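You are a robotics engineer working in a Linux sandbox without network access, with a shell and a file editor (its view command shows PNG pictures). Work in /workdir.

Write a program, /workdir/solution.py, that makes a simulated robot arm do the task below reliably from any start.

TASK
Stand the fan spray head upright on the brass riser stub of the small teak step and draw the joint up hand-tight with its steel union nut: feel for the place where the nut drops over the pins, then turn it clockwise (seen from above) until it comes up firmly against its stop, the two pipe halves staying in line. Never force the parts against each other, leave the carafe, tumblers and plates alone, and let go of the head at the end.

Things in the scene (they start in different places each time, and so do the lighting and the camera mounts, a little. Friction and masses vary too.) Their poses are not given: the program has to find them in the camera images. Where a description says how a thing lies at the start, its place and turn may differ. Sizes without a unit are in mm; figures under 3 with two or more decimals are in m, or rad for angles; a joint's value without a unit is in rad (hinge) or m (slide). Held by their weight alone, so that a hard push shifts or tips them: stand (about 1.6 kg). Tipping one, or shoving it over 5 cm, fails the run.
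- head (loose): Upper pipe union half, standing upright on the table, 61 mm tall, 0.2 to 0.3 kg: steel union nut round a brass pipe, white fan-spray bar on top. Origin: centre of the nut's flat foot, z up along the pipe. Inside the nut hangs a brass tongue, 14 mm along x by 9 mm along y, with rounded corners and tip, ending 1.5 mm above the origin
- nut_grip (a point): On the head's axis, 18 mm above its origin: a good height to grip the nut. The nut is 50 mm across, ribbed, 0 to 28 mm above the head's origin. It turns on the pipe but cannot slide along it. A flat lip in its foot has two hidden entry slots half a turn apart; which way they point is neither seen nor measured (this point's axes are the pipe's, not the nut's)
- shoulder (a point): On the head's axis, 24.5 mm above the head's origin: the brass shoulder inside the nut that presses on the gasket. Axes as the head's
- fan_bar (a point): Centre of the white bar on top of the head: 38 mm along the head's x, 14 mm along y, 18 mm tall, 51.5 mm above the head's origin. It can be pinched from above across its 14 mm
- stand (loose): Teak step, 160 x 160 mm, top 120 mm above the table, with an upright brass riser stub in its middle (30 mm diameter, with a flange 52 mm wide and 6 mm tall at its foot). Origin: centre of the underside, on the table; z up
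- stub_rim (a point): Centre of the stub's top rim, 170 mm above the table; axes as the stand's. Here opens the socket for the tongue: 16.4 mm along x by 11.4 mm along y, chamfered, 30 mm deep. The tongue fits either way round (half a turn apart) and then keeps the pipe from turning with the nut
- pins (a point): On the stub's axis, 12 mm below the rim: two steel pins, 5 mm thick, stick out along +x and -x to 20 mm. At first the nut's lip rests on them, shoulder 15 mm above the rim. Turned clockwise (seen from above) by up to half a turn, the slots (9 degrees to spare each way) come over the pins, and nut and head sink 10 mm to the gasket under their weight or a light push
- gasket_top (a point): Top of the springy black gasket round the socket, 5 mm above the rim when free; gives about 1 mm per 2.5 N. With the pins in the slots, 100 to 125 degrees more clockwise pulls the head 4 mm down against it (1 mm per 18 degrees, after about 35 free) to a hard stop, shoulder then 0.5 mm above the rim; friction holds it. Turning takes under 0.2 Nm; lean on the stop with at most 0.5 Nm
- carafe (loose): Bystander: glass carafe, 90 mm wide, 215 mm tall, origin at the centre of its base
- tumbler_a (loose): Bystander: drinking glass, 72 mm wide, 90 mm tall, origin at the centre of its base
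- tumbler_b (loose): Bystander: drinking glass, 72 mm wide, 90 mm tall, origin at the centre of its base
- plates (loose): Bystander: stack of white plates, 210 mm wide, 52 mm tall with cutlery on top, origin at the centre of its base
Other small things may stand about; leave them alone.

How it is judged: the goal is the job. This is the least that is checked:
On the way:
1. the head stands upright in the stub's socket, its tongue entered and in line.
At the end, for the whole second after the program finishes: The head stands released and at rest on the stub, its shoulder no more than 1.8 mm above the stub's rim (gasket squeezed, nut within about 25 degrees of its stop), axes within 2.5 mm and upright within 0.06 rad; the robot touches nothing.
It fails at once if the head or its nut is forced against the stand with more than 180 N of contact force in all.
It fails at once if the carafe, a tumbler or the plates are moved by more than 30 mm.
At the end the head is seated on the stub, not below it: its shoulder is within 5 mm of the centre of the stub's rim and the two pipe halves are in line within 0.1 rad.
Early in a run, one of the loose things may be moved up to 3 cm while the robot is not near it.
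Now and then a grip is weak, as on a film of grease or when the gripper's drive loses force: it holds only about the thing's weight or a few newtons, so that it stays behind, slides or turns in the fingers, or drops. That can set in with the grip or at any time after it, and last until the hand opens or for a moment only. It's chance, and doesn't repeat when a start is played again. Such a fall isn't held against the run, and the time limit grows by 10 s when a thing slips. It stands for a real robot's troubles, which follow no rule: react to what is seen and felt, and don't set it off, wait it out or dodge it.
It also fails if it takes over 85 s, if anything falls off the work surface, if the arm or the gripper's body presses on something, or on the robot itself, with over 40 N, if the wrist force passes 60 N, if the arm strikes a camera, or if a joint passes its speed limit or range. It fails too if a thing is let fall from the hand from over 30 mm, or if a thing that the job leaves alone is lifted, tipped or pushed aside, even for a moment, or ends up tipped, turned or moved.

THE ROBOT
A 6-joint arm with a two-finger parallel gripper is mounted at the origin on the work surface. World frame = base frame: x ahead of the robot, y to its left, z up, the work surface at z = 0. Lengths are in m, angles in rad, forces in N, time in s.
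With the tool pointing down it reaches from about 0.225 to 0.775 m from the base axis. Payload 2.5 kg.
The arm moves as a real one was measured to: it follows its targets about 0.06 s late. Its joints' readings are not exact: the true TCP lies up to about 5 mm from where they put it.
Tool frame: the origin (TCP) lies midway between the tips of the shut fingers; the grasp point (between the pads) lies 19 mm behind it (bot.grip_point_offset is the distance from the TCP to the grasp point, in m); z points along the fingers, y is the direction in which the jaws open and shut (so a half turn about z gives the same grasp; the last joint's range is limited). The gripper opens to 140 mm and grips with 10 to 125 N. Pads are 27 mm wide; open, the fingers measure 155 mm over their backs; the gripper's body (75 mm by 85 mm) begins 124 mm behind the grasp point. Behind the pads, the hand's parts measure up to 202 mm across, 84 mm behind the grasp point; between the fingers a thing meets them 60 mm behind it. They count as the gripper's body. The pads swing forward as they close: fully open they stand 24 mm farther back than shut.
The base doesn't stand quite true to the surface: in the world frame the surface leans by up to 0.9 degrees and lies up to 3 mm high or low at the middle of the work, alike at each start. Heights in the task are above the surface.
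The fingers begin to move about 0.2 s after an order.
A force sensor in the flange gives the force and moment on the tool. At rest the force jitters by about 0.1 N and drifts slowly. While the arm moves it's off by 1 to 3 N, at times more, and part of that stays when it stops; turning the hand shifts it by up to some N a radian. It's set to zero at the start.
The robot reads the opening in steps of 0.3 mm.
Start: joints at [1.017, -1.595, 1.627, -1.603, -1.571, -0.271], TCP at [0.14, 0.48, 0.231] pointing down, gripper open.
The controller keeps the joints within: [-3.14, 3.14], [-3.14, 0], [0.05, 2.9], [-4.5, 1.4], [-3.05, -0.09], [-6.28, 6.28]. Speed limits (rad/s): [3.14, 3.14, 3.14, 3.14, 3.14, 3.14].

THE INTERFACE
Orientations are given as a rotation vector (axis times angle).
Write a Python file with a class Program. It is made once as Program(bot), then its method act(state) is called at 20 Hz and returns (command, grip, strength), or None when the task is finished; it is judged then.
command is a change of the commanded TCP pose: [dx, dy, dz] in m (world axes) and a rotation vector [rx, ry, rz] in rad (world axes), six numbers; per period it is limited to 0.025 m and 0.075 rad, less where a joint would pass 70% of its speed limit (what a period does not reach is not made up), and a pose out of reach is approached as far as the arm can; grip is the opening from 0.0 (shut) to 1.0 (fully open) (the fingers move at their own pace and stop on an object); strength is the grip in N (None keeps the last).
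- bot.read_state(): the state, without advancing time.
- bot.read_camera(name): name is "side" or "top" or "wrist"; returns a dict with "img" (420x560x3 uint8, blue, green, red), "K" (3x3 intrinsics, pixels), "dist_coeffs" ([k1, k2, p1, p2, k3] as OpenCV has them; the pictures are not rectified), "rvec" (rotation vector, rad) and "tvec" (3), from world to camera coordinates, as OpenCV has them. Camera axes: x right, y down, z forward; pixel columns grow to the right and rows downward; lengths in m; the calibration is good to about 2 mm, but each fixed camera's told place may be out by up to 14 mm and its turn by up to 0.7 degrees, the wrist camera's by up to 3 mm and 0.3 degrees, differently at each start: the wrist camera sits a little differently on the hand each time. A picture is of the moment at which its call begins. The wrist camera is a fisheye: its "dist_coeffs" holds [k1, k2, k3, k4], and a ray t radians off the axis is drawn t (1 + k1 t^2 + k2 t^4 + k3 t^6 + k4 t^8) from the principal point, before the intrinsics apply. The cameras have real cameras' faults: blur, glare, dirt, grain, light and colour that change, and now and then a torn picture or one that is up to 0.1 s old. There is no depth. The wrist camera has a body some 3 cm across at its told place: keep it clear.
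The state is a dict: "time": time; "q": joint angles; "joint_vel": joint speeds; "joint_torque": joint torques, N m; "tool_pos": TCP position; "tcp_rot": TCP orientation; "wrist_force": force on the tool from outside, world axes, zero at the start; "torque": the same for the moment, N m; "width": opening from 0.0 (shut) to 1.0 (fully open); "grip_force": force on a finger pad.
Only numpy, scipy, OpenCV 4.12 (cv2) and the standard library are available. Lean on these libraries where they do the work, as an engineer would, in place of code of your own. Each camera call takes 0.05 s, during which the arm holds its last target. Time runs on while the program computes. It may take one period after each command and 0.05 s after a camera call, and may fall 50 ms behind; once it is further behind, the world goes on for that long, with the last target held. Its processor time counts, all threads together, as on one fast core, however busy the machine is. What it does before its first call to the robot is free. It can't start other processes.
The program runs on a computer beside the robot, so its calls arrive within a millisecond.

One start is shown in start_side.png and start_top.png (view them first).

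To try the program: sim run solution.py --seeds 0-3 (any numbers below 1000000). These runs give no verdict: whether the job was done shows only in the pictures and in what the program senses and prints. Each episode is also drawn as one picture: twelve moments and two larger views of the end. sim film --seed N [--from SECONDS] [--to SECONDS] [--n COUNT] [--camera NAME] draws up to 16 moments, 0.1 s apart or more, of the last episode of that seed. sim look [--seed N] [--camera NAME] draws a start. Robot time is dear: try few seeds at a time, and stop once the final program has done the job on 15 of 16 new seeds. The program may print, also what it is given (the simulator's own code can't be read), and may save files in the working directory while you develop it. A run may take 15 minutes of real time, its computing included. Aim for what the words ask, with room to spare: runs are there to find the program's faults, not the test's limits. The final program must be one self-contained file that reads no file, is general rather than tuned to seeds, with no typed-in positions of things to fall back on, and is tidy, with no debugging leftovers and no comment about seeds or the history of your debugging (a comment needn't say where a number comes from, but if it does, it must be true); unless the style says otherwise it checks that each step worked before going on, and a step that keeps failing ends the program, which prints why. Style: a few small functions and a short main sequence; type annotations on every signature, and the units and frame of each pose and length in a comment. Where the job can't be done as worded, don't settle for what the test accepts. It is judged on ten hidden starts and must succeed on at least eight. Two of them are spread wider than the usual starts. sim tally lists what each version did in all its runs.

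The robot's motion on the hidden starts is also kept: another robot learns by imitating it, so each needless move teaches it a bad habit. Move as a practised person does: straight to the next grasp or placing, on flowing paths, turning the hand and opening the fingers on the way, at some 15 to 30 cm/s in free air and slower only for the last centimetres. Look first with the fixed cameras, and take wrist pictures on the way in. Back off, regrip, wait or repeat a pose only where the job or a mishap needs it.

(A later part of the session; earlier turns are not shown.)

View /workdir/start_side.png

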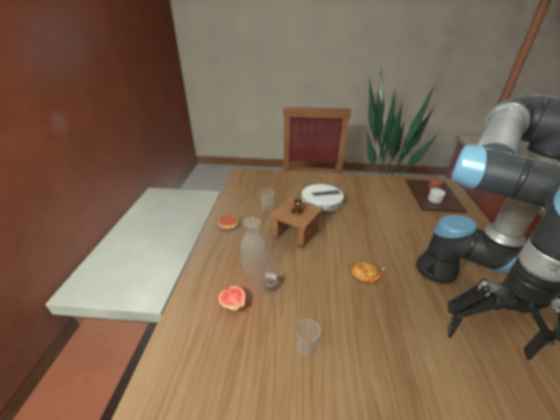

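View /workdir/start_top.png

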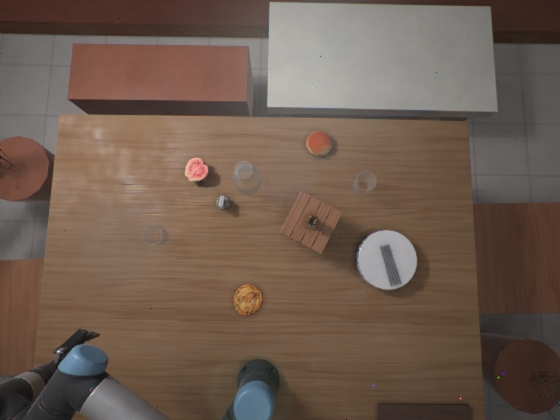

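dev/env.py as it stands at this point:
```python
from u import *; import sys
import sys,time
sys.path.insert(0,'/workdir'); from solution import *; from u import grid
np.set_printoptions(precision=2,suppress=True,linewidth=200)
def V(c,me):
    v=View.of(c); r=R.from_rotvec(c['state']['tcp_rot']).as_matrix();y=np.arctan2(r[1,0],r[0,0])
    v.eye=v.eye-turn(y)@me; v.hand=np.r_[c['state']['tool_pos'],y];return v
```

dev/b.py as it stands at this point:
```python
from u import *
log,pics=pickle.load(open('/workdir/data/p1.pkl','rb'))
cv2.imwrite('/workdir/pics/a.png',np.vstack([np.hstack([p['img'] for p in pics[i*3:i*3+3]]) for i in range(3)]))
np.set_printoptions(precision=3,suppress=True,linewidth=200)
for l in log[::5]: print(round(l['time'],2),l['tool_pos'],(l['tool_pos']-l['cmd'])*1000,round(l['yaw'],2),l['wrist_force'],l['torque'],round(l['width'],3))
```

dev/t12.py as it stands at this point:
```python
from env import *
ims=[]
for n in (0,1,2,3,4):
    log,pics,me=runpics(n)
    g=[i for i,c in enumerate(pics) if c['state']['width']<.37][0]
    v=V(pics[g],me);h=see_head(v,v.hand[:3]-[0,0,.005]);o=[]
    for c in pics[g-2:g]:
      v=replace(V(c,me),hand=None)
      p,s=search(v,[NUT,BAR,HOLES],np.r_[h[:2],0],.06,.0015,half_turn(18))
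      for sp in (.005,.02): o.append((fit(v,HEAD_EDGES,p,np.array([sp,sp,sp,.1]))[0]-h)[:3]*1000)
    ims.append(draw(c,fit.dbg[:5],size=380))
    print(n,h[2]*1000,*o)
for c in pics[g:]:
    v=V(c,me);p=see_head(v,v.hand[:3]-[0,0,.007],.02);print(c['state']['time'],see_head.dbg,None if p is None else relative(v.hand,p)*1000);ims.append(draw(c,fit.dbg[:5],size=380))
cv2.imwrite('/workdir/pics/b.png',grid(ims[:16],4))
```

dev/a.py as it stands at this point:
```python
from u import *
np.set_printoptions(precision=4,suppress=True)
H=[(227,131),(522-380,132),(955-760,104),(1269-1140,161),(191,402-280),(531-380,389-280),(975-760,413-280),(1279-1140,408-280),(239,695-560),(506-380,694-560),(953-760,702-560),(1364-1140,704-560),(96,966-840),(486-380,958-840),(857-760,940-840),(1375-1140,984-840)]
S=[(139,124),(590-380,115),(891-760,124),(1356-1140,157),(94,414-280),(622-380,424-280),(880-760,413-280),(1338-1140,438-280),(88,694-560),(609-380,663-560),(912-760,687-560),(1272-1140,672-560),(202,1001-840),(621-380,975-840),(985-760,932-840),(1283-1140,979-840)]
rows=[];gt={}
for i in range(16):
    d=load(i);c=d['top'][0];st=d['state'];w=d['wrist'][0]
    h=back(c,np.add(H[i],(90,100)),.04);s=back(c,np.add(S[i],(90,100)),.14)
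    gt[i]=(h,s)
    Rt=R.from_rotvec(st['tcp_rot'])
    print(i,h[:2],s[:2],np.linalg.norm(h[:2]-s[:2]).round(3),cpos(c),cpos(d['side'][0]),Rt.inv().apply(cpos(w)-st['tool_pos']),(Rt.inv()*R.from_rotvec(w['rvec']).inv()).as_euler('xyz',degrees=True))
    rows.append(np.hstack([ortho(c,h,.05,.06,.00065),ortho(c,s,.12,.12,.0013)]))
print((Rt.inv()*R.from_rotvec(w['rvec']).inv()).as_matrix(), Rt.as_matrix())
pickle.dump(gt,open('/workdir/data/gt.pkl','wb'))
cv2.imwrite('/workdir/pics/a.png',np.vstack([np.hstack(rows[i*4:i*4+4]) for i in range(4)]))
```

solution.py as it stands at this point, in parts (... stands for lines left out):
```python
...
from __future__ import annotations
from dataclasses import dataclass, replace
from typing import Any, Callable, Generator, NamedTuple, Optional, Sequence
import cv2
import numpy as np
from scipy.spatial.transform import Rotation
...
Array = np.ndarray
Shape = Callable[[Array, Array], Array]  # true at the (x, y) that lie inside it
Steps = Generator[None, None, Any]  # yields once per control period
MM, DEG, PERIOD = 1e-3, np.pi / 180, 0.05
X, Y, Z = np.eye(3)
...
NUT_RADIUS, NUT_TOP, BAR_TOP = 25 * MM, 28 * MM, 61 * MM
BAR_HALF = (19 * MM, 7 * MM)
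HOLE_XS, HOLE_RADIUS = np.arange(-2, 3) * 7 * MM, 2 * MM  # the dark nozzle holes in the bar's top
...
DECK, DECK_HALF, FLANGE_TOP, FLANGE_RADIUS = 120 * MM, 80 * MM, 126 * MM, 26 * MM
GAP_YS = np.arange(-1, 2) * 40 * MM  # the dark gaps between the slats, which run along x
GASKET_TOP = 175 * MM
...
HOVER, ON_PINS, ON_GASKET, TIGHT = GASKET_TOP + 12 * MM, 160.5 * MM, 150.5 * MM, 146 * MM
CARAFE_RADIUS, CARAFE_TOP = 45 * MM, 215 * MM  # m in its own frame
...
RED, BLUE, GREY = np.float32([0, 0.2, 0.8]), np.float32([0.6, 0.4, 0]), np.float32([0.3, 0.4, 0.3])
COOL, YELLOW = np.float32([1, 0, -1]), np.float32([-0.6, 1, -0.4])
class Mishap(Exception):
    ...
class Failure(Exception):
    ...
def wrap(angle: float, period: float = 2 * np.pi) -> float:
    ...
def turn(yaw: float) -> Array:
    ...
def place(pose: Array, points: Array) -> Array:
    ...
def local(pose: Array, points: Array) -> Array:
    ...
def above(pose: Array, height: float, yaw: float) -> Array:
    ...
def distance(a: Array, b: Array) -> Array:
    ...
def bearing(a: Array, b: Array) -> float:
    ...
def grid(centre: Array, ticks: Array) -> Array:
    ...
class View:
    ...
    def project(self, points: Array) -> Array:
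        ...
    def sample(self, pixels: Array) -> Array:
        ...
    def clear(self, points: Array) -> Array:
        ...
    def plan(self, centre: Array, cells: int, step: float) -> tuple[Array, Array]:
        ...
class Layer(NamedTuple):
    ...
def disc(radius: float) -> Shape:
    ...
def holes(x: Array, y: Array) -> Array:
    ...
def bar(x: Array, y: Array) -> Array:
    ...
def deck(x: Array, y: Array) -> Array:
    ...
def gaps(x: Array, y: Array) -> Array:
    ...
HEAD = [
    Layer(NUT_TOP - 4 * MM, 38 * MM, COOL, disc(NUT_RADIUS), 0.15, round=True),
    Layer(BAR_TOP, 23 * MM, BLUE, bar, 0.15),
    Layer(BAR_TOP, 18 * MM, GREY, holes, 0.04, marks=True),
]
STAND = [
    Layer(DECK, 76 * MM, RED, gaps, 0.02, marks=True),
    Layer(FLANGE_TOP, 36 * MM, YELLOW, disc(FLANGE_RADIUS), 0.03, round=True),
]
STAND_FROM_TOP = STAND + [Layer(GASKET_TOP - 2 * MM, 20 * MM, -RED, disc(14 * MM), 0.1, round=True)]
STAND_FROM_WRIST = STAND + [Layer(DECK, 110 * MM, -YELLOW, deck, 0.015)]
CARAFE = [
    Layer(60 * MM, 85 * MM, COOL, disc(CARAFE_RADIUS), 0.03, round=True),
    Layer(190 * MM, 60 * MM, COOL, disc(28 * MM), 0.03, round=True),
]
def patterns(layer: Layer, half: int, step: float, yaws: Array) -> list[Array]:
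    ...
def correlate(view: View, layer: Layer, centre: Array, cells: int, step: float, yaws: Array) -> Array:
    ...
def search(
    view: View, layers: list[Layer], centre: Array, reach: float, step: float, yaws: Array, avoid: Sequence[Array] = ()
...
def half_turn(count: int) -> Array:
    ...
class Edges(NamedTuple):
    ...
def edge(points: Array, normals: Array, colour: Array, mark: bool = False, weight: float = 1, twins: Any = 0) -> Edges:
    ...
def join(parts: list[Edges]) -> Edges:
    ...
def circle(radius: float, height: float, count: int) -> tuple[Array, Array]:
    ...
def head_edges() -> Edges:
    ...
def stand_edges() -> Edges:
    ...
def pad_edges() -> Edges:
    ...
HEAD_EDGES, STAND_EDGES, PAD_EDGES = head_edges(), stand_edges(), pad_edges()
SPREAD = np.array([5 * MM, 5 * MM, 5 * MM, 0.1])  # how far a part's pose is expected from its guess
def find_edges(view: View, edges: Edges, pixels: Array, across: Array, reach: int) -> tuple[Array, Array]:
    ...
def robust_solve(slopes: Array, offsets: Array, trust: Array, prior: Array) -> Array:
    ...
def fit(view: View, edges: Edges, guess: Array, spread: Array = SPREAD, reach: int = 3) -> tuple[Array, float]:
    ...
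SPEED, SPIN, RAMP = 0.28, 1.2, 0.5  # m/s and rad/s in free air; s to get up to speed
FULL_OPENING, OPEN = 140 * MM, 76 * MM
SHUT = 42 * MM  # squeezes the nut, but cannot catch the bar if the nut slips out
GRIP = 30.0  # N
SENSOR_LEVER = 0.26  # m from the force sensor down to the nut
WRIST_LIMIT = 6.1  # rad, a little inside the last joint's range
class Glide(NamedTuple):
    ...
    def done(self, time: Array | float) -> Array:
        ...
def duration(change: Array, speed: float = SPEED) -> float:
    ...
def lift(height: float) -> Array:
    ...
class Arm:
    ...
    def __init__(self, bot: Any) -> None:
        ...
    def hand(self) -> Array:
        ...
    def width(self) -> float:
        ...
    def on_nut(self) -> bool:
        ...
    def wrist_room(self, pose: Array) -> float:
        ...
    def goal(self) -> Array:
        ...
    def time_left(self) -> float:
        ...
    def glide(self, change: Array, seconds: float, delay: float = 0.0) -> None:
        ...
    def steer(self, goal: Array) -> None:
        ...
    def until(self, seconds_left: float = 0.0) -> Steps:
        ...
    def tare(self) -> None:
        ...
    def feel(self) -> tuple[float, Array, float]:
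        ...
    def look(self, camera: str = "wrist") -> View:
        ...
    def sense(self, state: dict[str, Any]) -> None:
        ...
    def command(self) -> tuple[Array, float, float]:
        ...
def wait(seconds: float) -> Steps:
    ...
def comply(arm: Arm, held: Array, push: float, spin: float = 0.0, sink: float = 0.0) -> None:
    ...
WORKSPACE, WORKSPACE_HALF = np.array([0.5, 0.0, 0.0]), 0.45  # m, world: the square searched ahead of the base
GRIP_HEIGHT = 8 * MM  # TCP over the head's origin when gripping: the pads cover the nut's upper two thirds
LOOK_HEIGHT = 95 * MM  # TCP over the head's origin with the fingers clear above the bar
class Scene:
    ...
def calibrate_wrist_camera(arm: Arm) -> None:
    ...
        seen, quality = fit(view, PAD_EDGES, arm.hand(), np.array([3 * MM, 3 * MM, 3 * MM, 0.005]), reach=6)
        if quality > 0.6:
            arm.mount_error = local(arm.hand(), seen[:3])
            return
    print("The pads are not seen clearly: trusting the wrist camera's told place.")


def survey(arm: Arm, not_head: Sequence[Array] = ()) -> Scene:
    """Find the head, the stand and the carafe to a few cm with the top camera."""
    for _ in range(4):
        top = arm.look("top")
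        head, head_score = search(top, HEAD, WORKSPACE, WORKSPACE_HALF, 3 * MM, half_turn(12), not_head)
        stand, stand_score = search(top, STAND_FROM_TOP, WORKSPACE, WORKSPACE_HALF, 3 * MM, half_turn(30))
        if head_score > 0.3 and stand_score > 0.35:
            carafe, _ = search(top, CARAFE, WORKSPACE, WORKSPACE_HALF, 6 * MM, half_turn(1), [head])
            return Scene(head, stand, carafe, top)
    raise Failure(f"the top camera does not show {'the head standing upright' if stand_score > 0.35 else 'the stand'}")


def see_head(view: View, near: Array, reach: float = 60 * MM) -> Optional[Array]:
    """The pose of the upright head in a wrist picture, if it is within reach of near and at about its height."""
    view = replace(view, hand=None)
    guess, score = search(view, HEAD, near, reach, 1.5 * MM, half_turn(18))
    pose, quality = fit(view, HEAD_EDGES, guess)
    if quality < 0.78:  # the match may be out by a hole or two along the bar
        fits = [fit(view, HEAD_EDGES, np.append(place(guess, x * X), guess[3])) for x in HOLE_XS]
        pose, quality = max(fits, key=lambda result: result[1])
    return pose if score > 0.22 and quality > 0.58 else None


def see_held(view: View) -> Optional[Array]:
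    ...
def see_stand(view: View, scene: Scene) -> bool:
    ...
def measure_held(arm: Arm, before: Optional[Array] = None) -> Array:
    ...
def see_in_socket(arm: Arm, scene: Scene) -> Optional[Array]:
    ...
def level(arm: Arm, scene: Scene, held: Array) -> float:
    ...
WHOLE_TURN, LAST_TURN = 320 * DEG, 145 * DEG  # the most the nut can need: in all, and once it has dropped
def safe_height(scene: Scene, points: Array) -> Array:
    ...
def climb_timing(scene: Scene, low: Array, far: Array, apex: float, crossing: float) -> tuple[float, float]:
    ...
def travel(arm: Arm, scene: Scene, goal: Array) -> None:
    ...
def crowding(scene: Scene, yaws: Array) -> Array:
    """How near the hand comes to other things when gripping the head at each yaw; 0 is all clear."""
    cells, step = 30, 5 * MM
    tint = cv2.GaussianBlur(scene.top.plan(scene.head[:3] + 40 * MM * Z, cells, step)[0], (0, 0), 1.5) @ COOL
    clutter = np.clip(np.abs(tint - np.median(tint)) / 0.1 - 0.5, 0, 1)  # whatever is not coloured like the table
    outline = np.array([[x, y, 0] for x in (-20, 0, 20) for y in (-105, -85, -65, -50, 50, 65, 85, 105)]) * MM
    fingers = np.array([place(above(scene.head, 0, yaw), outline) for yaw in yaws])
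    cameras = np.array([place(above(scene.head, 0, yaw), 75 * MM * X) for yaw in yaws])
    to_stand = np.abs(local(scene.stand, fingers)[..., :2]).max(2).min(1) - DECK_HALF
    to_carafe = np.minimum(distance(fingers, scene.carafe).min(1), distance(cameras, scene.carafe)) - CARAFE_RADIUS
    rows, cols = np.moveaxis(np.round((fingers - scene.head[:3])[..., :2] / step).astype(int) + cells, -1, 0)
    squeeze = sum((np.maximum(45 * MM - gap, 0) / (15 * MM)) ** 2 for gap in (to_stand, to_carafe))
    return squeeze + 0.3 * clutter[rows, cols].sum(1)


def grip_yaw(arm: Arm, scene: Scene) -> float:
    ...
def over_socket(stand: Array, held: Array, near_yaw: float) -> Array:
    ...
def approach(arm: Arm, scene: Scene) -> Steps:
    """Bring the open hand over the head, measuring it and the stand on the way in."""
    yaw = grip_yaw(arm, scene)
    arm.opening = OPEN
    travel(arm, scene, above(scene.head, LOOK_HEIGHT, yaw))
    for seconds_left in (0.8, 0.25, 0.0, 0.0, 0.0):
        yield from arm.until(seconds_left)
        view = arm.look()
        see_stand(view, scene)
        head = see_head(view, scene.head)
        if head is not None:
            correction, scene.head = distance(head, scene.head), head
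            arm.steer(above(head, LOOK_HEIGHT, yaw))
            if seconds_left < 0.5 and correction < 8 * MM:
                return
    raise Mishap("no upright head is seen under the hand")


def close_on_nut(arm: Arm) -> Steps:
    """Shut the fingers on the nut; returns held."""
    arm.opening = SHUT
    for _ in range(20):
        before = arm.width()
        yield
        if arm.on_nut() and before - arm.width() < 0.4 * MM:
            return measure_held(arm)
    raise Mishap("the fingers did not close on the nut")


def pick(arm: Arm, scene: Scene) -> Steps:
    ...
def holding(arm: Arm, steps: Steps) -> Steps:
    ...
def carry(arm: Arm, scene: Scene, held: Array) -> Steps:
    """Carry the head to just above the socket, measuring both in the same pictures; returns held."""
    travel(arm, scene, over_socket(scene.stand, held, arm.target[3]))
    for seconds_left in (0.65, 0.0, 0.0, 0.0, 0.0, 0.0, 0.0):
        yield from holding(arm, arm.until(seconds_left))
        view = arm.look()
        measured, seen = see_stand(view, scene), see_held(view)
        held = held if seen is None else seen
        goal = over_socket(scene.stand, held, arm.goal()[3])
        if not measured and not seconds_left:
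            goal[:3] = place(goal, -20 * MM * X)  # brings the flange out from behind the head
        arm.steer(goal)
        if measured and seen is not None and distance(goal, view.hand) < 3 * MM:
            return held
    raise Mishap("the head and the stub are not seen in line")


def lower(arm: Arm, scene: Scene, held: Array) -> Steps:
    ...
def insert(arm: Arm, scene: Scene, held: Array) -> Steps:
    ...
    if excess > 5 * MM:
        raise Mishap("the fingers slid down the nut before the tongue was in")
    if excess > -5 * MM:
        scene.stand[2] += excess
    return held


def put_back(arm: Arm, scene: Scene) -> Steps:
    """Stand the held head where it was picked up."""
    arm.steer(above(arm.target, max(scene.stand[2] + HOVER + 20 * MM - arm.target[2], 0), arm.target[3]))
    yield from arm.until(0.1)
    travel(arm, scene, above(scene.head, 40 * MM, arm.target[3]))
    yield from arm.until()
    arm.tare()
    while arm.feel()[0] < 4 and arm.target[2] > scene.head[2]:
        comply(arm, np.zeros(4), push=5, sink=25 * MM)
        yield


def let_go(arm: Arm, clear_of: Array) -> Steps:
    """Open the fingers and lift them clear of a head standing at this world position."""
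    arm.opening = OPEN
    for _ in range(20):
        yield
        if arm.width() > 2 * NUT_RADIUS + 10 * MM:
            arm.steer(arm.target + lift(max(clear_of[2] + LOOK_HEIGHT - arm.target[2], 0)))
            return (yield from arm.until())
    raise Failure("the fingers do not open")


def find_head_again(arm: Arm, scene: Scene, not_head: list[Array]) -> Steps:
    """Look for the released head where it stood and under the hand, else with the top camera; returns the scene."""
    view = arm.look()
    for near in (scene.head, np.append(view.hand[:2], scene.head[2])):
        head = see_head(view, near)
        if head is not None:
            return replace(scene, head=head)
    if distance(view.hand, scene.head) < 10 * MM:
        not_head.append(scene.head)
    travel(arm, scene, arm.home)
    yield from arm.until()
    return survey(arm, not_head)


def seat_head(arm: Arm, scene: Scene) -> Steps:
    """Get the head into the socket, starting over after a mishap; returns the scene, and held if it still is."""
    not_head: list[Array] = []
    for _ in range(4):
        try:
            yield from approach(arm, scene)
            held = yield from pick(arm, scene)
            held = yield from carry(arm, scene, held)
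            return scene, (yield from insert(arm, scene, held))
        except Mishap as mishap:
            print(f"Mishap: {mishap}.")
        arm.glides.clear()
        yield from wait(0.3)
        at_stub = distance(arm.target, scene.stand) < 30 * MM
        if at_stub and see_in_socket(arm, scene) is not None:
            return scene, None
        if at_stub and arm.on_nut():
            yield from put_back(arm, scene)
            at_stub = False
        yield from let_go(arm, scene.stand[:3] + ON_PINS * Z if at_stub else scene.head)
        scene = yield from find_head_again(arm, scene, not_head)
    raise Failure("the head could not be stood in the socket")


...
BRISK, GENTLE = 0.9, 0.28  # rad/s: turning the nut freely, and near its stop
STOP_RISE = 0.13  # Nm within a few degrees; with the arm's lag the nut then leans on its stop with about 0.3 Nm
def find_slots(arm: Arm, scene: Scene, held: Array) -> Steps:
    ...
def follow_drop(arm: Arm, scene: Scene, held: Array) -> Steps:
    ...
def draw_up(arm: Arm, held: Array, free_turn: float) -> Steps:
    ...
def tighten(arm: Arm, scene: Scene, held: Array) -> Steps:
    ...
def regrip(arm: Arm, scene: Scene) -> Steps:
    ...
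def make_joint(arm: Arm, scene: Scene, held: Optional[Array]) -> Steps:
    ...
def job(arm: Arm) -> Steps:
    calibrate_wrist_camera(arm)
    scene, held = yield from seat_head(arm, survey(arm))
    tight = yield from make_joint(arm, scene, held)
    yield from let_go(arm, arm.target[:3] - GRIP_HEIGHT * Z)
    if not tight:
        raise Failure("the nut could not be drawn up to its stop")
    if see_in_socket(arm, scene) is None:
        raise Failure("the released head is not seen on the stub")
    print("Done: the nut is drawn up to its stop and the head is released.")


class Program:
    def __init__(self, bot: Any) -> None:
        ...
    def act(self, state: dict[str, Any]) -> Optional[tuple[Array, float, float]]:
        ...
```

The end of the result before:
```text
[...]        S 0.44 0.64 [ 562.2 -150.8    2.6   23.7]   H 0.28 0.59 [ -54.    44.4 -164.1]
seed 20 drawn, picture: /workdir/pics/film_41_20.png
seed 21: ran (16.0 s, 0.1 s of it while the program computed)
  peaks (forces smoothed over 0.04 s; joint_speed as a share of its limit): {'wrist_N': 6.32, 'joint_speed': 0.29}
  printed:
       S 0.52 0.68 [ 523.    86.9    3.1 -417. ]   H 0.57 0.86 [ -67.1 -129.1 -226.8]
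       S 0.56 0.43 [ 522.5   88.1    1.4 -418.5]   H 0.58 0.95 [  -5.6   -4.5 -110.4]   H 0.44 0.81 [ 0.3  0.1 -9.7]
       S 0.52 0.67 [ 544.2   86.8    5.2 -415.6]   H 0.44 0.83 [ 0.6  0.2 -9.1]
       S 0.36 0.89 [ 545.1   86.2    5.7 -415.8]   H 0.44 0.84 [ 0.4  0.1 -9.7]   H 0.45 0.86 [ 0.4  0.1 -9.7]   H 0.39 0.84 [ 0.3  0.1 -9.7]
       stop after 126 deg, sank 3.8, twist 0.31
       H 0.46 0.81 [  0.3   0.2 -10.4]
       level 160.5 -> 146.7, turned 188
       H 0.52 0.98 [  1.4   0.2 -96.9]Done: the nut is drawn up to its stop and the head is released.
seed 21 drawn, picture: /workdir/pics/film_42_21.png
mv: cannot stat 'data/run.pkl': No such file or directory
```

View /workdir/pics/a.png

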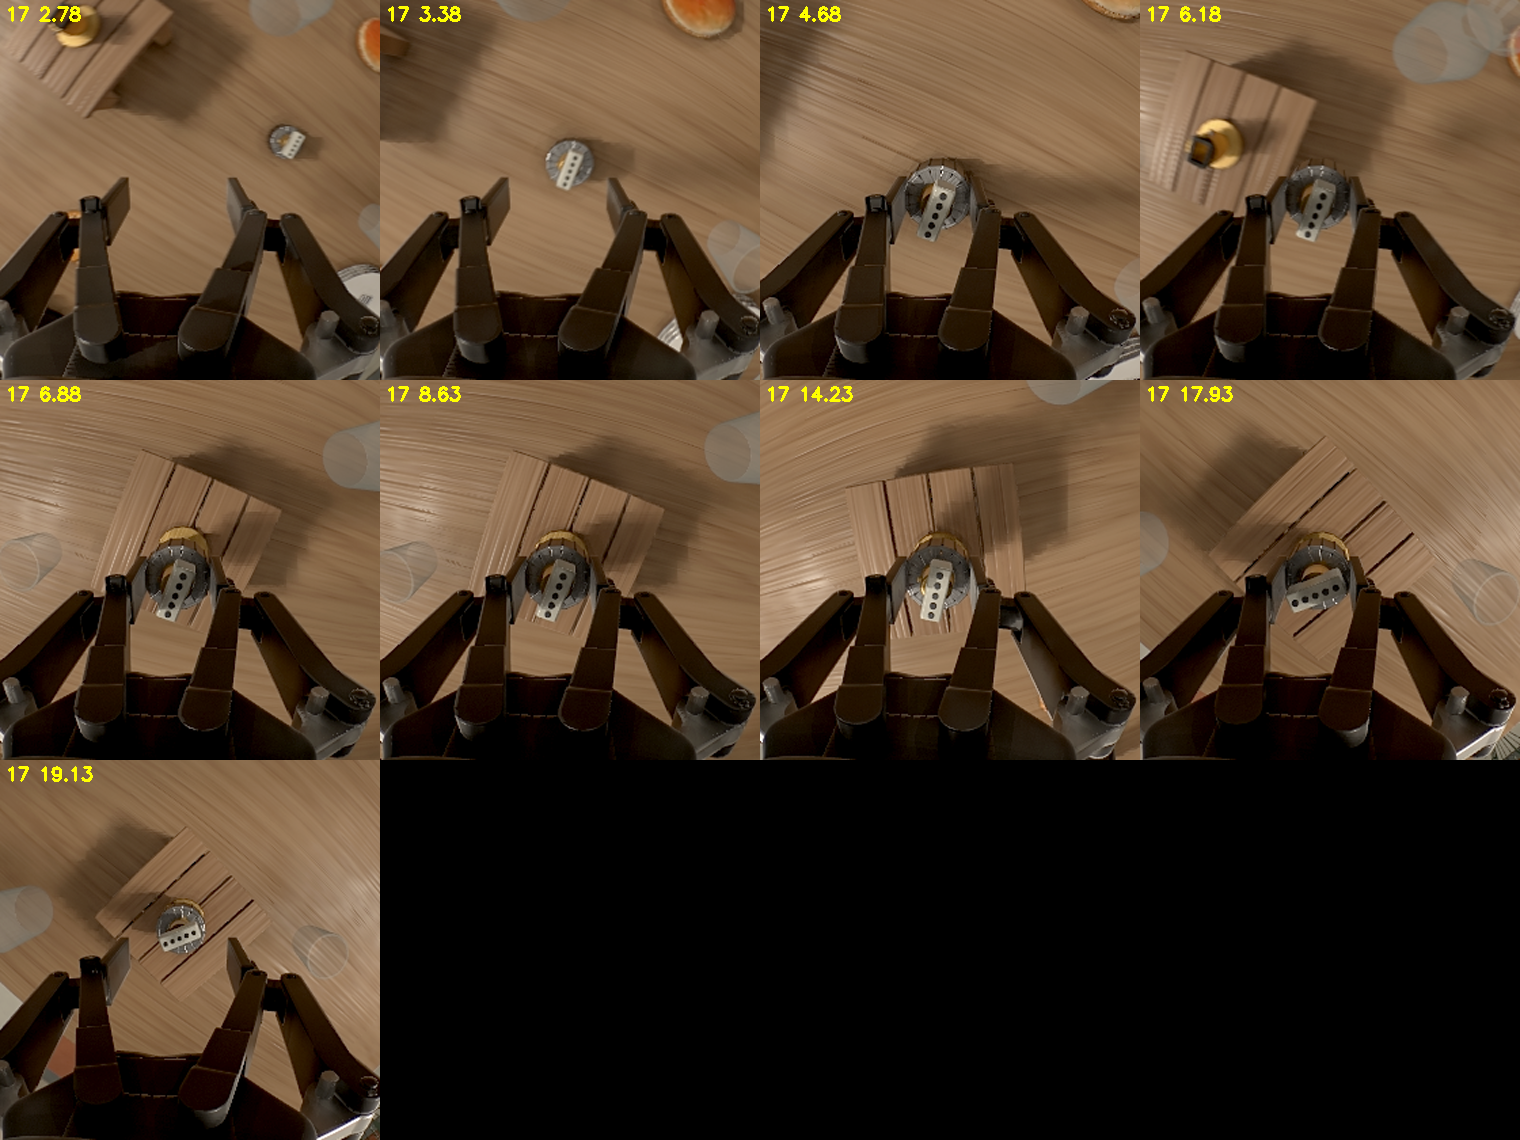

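```bash
cd /workdir; sim film --seed 20 --from 5.2 --to 9 --n 8 --camera wrist
```

```text
picture: /workdir/pics/part_1_20.png
```

View /workdir/pics/part_1_20.png

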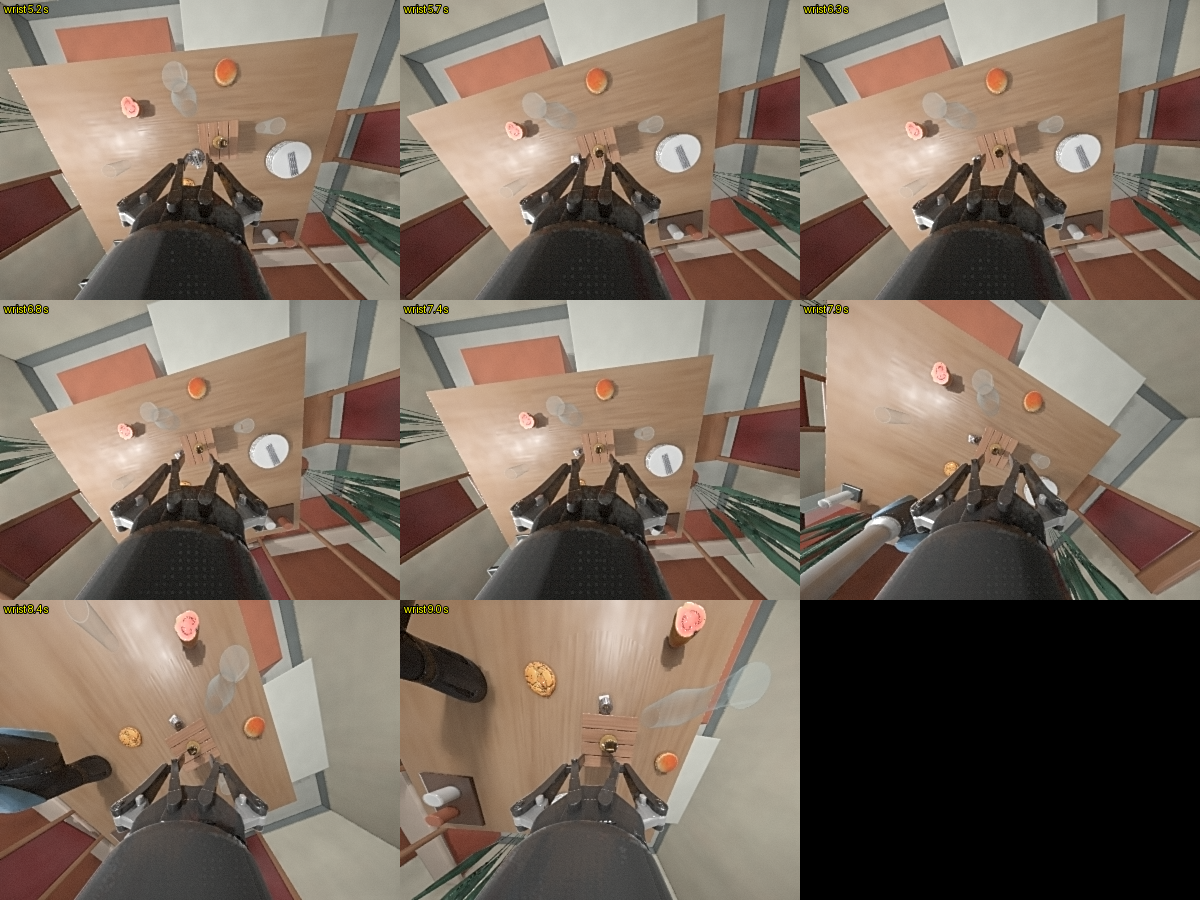

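```bash
cd /workdir; mkdir -p looks; for i in $(seq 100 169); do p=$(sim look --seed $i --camera top | sed 's/picture: //'); mv $p looks/top_$i.png; done
cat > dev/t15.py <<'E'
from env import *
def mk(c,img=None):
    rot=R.from_rotvec(c['rvec']).as_matrix();return View(np.float32(c['img'] if img is None else img),c['K'],c['dist_coeffs'],rot,-rot.T@c['tvec'])
c=load(3)['top'][0];ims=[];A=[]
for i in range(100,170):
    im=cv2.imread(f'/workdir/looks/top_{i}.png');v=mk(c,im);o=[];P=[]
    for L,n,st in ((HEAD,12,.003),(STAND_FROM_TOP,30,.003),(CARAFE,1,.006)):
        av=P[:1] if n==1 else []
        p,s=search(v,L,WORKSPACE,.45,st,half_turn(n),av);p2,s2=search(v,L,WORKSPACE,.45,st,half_turn(n),av+[p]);o+=[s,s2];P.append(p)
    A.append(o+[distance(P[0],P[1]),distance(P[0],P[2]),distance(P[1],P[2])])
    for p,col,z in zip(P,((0,255,0),(255,0,0),(0,0,255)),(.04,.12,.05)): cv2.circle(im,tuple(v.project(p[:3]+z*Z).astype(int)),13,col,1)
    cv2.putText(im,str(i),(125,135),0,.5,(0,255,255));ims.append(im[120:320,120:430])
A=np.array(A);print(A.min(0),A.max(0));print([(100+i,A[i,:2]) for i in np.argsort(A[:,0]-A[:,1])[:5]],[(100+i,A[i,2:4]) for i in np.argsort(A[:,2]-A[:,3])[:3]])
cv2.imwrite('/workdir/pics/a.png',grid(ims[:35],5));cv2.imwrite('/workdir/pics/b.png',grid(ims[35:],5))
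gt=pickle.load(open('/workdir/data/gt.pkl','rb'))
for i in range(16):
    v=mk(load(i)['side'][0]);o=[]
    for k,(L,n) in enumerate(((HEAD,12),(STAND_FROM_TOP,30))):
        p,s=search(v,L,WORKSPACE,.45,.003,half_turn(n));o+=[round(distance(p,gt[i][k])*1000),round(float(s),2)]
    print(o,end='')
E
python3 dev/t15.py
```

View /workdir/pics/a.png

View /workdir/pics/b.png

```text
[0.26 0.2  0.32 0.21 0.48 0.39 0.14 0.12 0.17] [0.6  0.32 0.74 0.34 0.69 0.64 0.62 0.6  0.61]
[(np.int64(158), array([0.26, 0.22])), (np.int64(168), array([0.39, 0.3 ])), (np.int64(126), array([0.42, 0.32])), (np.int64(120), array([0.38, 0.25])), (np.int64(118), array([0.4 , 0.27]))] [(np.int64(160), array([0.32, 0.29])), (np.int64(152), array([0.46, 0.28])), (np.int64(166), array([0.53, 0.32]))]
[33, 0.33, 13, 0.54][19, 0.36, 16, 0.51][31, 0.34, 8, 0.55][16, 0.34, 7, 0.48][15, 0.34, 7, 0.63][9, 0.28, 22, 0.39][22, 0.29, 7, 0.56][15, 0.28, 13, 0.48][4, 0.36, 15, 0.58][23, 0.35, 47, 0.48][17, 0.2, 18, 0.54][36, 0.36, 27, 0.51][6, 0.34, 20, 0.44][25, 0.37, 23, 0.46][22, 0.36, 18, 0.49][18, 0.36, 18, 0.53]
```

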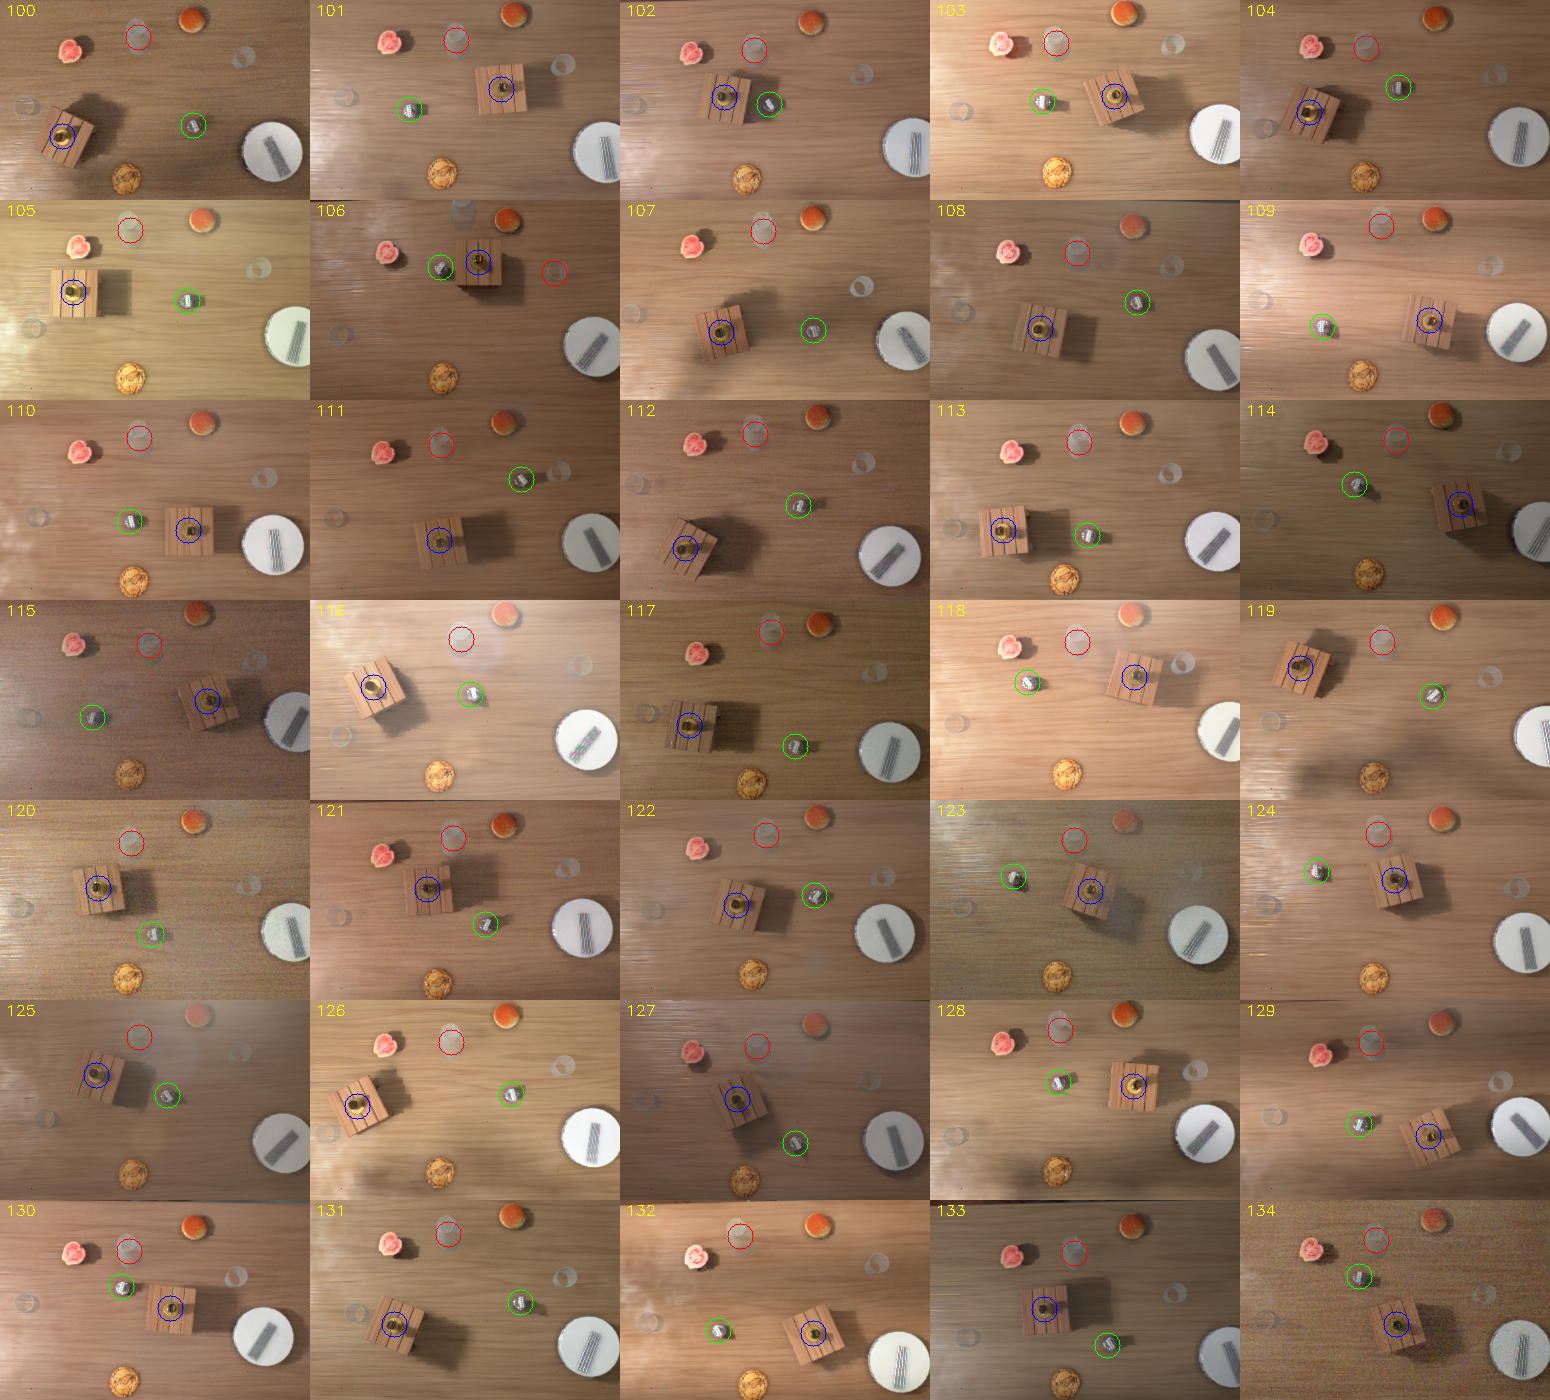

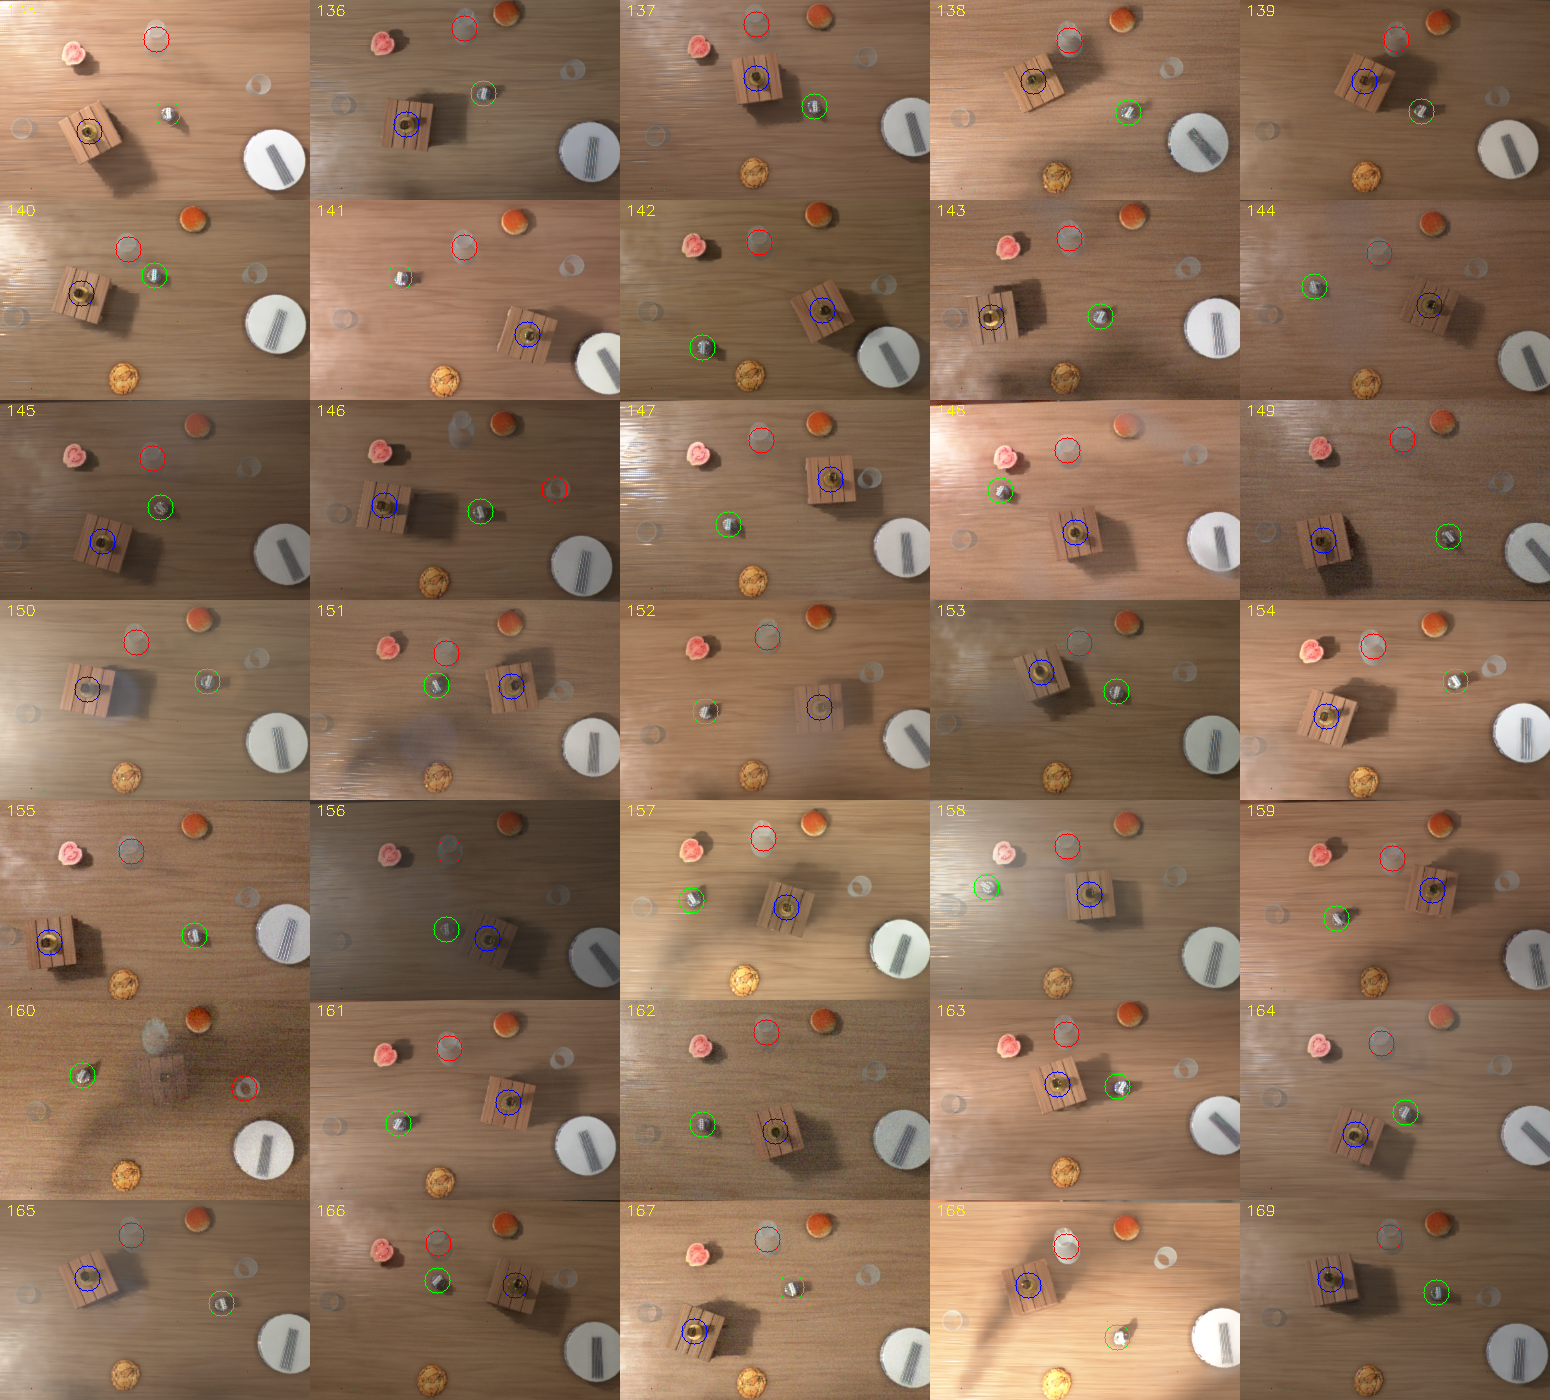

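```bash
cd /workdir; python3 - <<'E'
s=open('solution.py').read()
a=s.index('def survey');b=s.index('def see_head')
s=s[:a]+'''def locate(
    arm: Arm, top: View, layers: list[Layer], yaws: Array, sure: float, avoid: Sequence[Array] = ()
) -> tuple[Array, float]:
    """A part's rough pose and its score: from the top picture, or from further pictures while that is not sure."""
    best = search(top, layers, WORKSPACE, WORKSPACE_HALF, 3 * MM, yaws, avoid)
    for camera in ("side", "top"):
        if best[1] < sure:
            other = search(arm.look(camera), layers, WORKSPACE, WORKSPACE_HALF, 3 * MM, yaws, avoid)
            best = max(best, other, key=lambda result: result[1])
    return best


def survey(arm: Arm, not_head: Sequence[Array] = ()) -> Scene:
    """Find the head, the stand and the carafe to a few cm with the fixed cameras."""
    top = arm.look("top")
    stand, score = locate(arm, top, STAND_FROM_TOP, half_turn(30), sure=0.43)
    if score < 0.3:
        raise Failure("the fixed cameras do not show the stand")
    head, score = locate(arm, top, HEAD, half_turn(12), sure=0.36, avoid=[stand, *not_head])
    if score < (0.36 if not_head else 0.22):
        raise Failure("the fixed cameras do not show the head standing upright")
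    carafe, _ = search(top, CARAFE, WORKSPACE, WORKSPACE_HALF, 6 * MM, half_turn(1), [head])
    return Scene(head, stand, carafe, top)


'''+s[b:]
s=s.replace('score > 0.22 and quality > 0.58','quality > 0.62 and score + quality > 1.02')
s=s.replace('''    for near in (scene.head, np.append(view.hand[:2], scene.head[2])):
        head = see_head(view, near)
        if head is not None:
            return replace(scene, head=head)
    if distance(view.hand, scene.head) < 10 * MM:
        not_head.append(scene.head)
''','''    for near in (scene.head, np.append(view.hand[:2], scene.head[2])):
        head = see_head(view, near)
        if head is not None:
            return replace(scene, head=head)
    not_head.append(scene.head)
''').replace("else with the top camera; returns","else with the fixed cameras; returns").replace("Look for the released head where it stood and under the hand, else with","Look for the loose head where it stood and under the hand, else with")
s=s.replace('''    yaw = grip_yaw(arm, scene)
    arm.opening = OPEN
''','''    if np.abs(local(scene.stand, scene.head[:3])[:2]).max() < DECK_HALF + 15 * MM:
        raise Failure("the head is on or against the stand, where the fingers have no room")
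    yaw = grip_yaw(arm, scene)
    arm.opening = OPEN
''')
s=s.replace('''        if arm.on_nut() and before - arm.width() < 0.4 * MM:
            return measure_held(arm)
    raise Mishap("the fingers did not close on the nut")''','''        if arm.on_nut() and before - arm.width() < 0.4 * MM and arm.state["grip_force"] > GRIP / 2:
            return measure_held(arm)
    raise Mishap("the fingers did not close firmly on the nut")''')
a=s.index('    for seconds_left in (0.65');b=s.index('    raise Mishap("the head and the stub')
s=s[:a]+'''    tolerance = 3 * MM
    for seconds_left in (0.65, 0.0, 0.0, 0.0, 0.0, 0.0):
        yield from holding(arm, arm.until(seconds_left))
        view = arm.look()
        measured, seen = see_stand(view, scene), see_held(view)
        held = held if seen is None else seen
        goal = over_socket(scene.stand, held, arm.goal()[3])
        if not measured and not seconds_left:  # stand off, to bring the flange out from behind the head
            goal[:3], tolerance = place(goal, -25 * MM * X), 30 * MM
        arm.steer(goal)
        if measured and seen is not None and distance(goal, view.hand) < tolerance:
            return held
'''+s[b:]
a=s.index('        arm.glides.clear()');b=s.index('    raise Failure("the head could not be stood')
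s=s[:a]+'''        arm.glides.clear()
        yield from wait(0.3)
        if over_stand(arm, scene) and see_in_socket(arm, scene) is not None:
            return scene, None
        if arm.on_nut() and over_stand(arm, scene):
            yield from put_back(arm, scene)
        yield from let_go(arm, scene.stand[2] + ON_PINS if over_stand(arm, scene) else scene.head[2])
        scene = yield from find_head_again(arm, scene, not_head)
'''+s[b:]
s=s.replace('''def put_back''','''def over_stand(arm: Arm, scene: Scene) -> bool:
    return distance(arm.target, scene.stand) < DECK_HALF


def put_back''')
s=s.replace('''def let_go(arm: Arm, clear_of: Array) -> Steps:
    """Open the fingers and lift them clear of a head standing at this world position."""''','''def let_go(arm: Arm, head_z: float) -> Steps:
    """Open the fingers and lift them clear of a head whose origin is at this world height."""''').replace('clear_of[2]','head_z').replace('let_go(arm, arm.target[:3] - GRIP_HEIGHT * Z)','let_go(arm, arm.target[2] - GRIP_HEIGHT)')
s=s.replace("arm.steer(above(arm.target, max(scene.stand[2] + HOVER + 20 * MM - arm.target[2], 0), arm.target[3]))","arm.steer(arm.target + lift(max(scene.stand[2] + HOVER + 20 * MM - arm.target[2], 0)))")
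s=s.replace('0.3 * clutter','0.5 * clutter')
open('solution.py','w').write(s)
E
cat > dev/t16.py <<'E'
from env import *
c=load(3)['top'][0];st=load(3)['state'];ims=[]
class B:
    def __init__(s,i): s.i=i
    def read_state(s): return st
    def read_camera(s,n): return dict(c,img=cv2.imread(f'/workdir/looks/top_{s.i}.png')) if s.i>=100 else load(s.i)[n][0]
for i in (12,2,102,106,111,130,134,140,148,151,154,156,158,163,164,165,166,142,145,113):
    a=Arm(B(i));sc=survey(a);y=grip_yaw(a,sc)
    im=np.exp(sc.top.plan(sc.head[:3]+.06*Z,150,.0012)[0]);im=np.ascontiguousarray((255*np.clip((im-12)/255,0,1)**.7).astype(np.uint8)[::-1,::-1])
    P=lambda p:tuple((150-(turn(y)@np.array([p[0],p[1],0]))[[1,0]]/1.2).astype(int))
    cv2.polylines(im,[np.array([P(p) for p in ((-20,-88),(20,-88),(20,88),(-20,88))])],True,(0,255,0));cv2.circle(im,P((72,10)),12,(255,255,0))
    cv2.putText(im,'%d %d'%(i,y/DEG),(5,15),0,.5,(0,255,255));ims.append(im)
cv2.imwrite('/workdir/pics/a.png',grid(ims,5))
E
python3 dev/t16.py
```

View /workdir/pics/a.png

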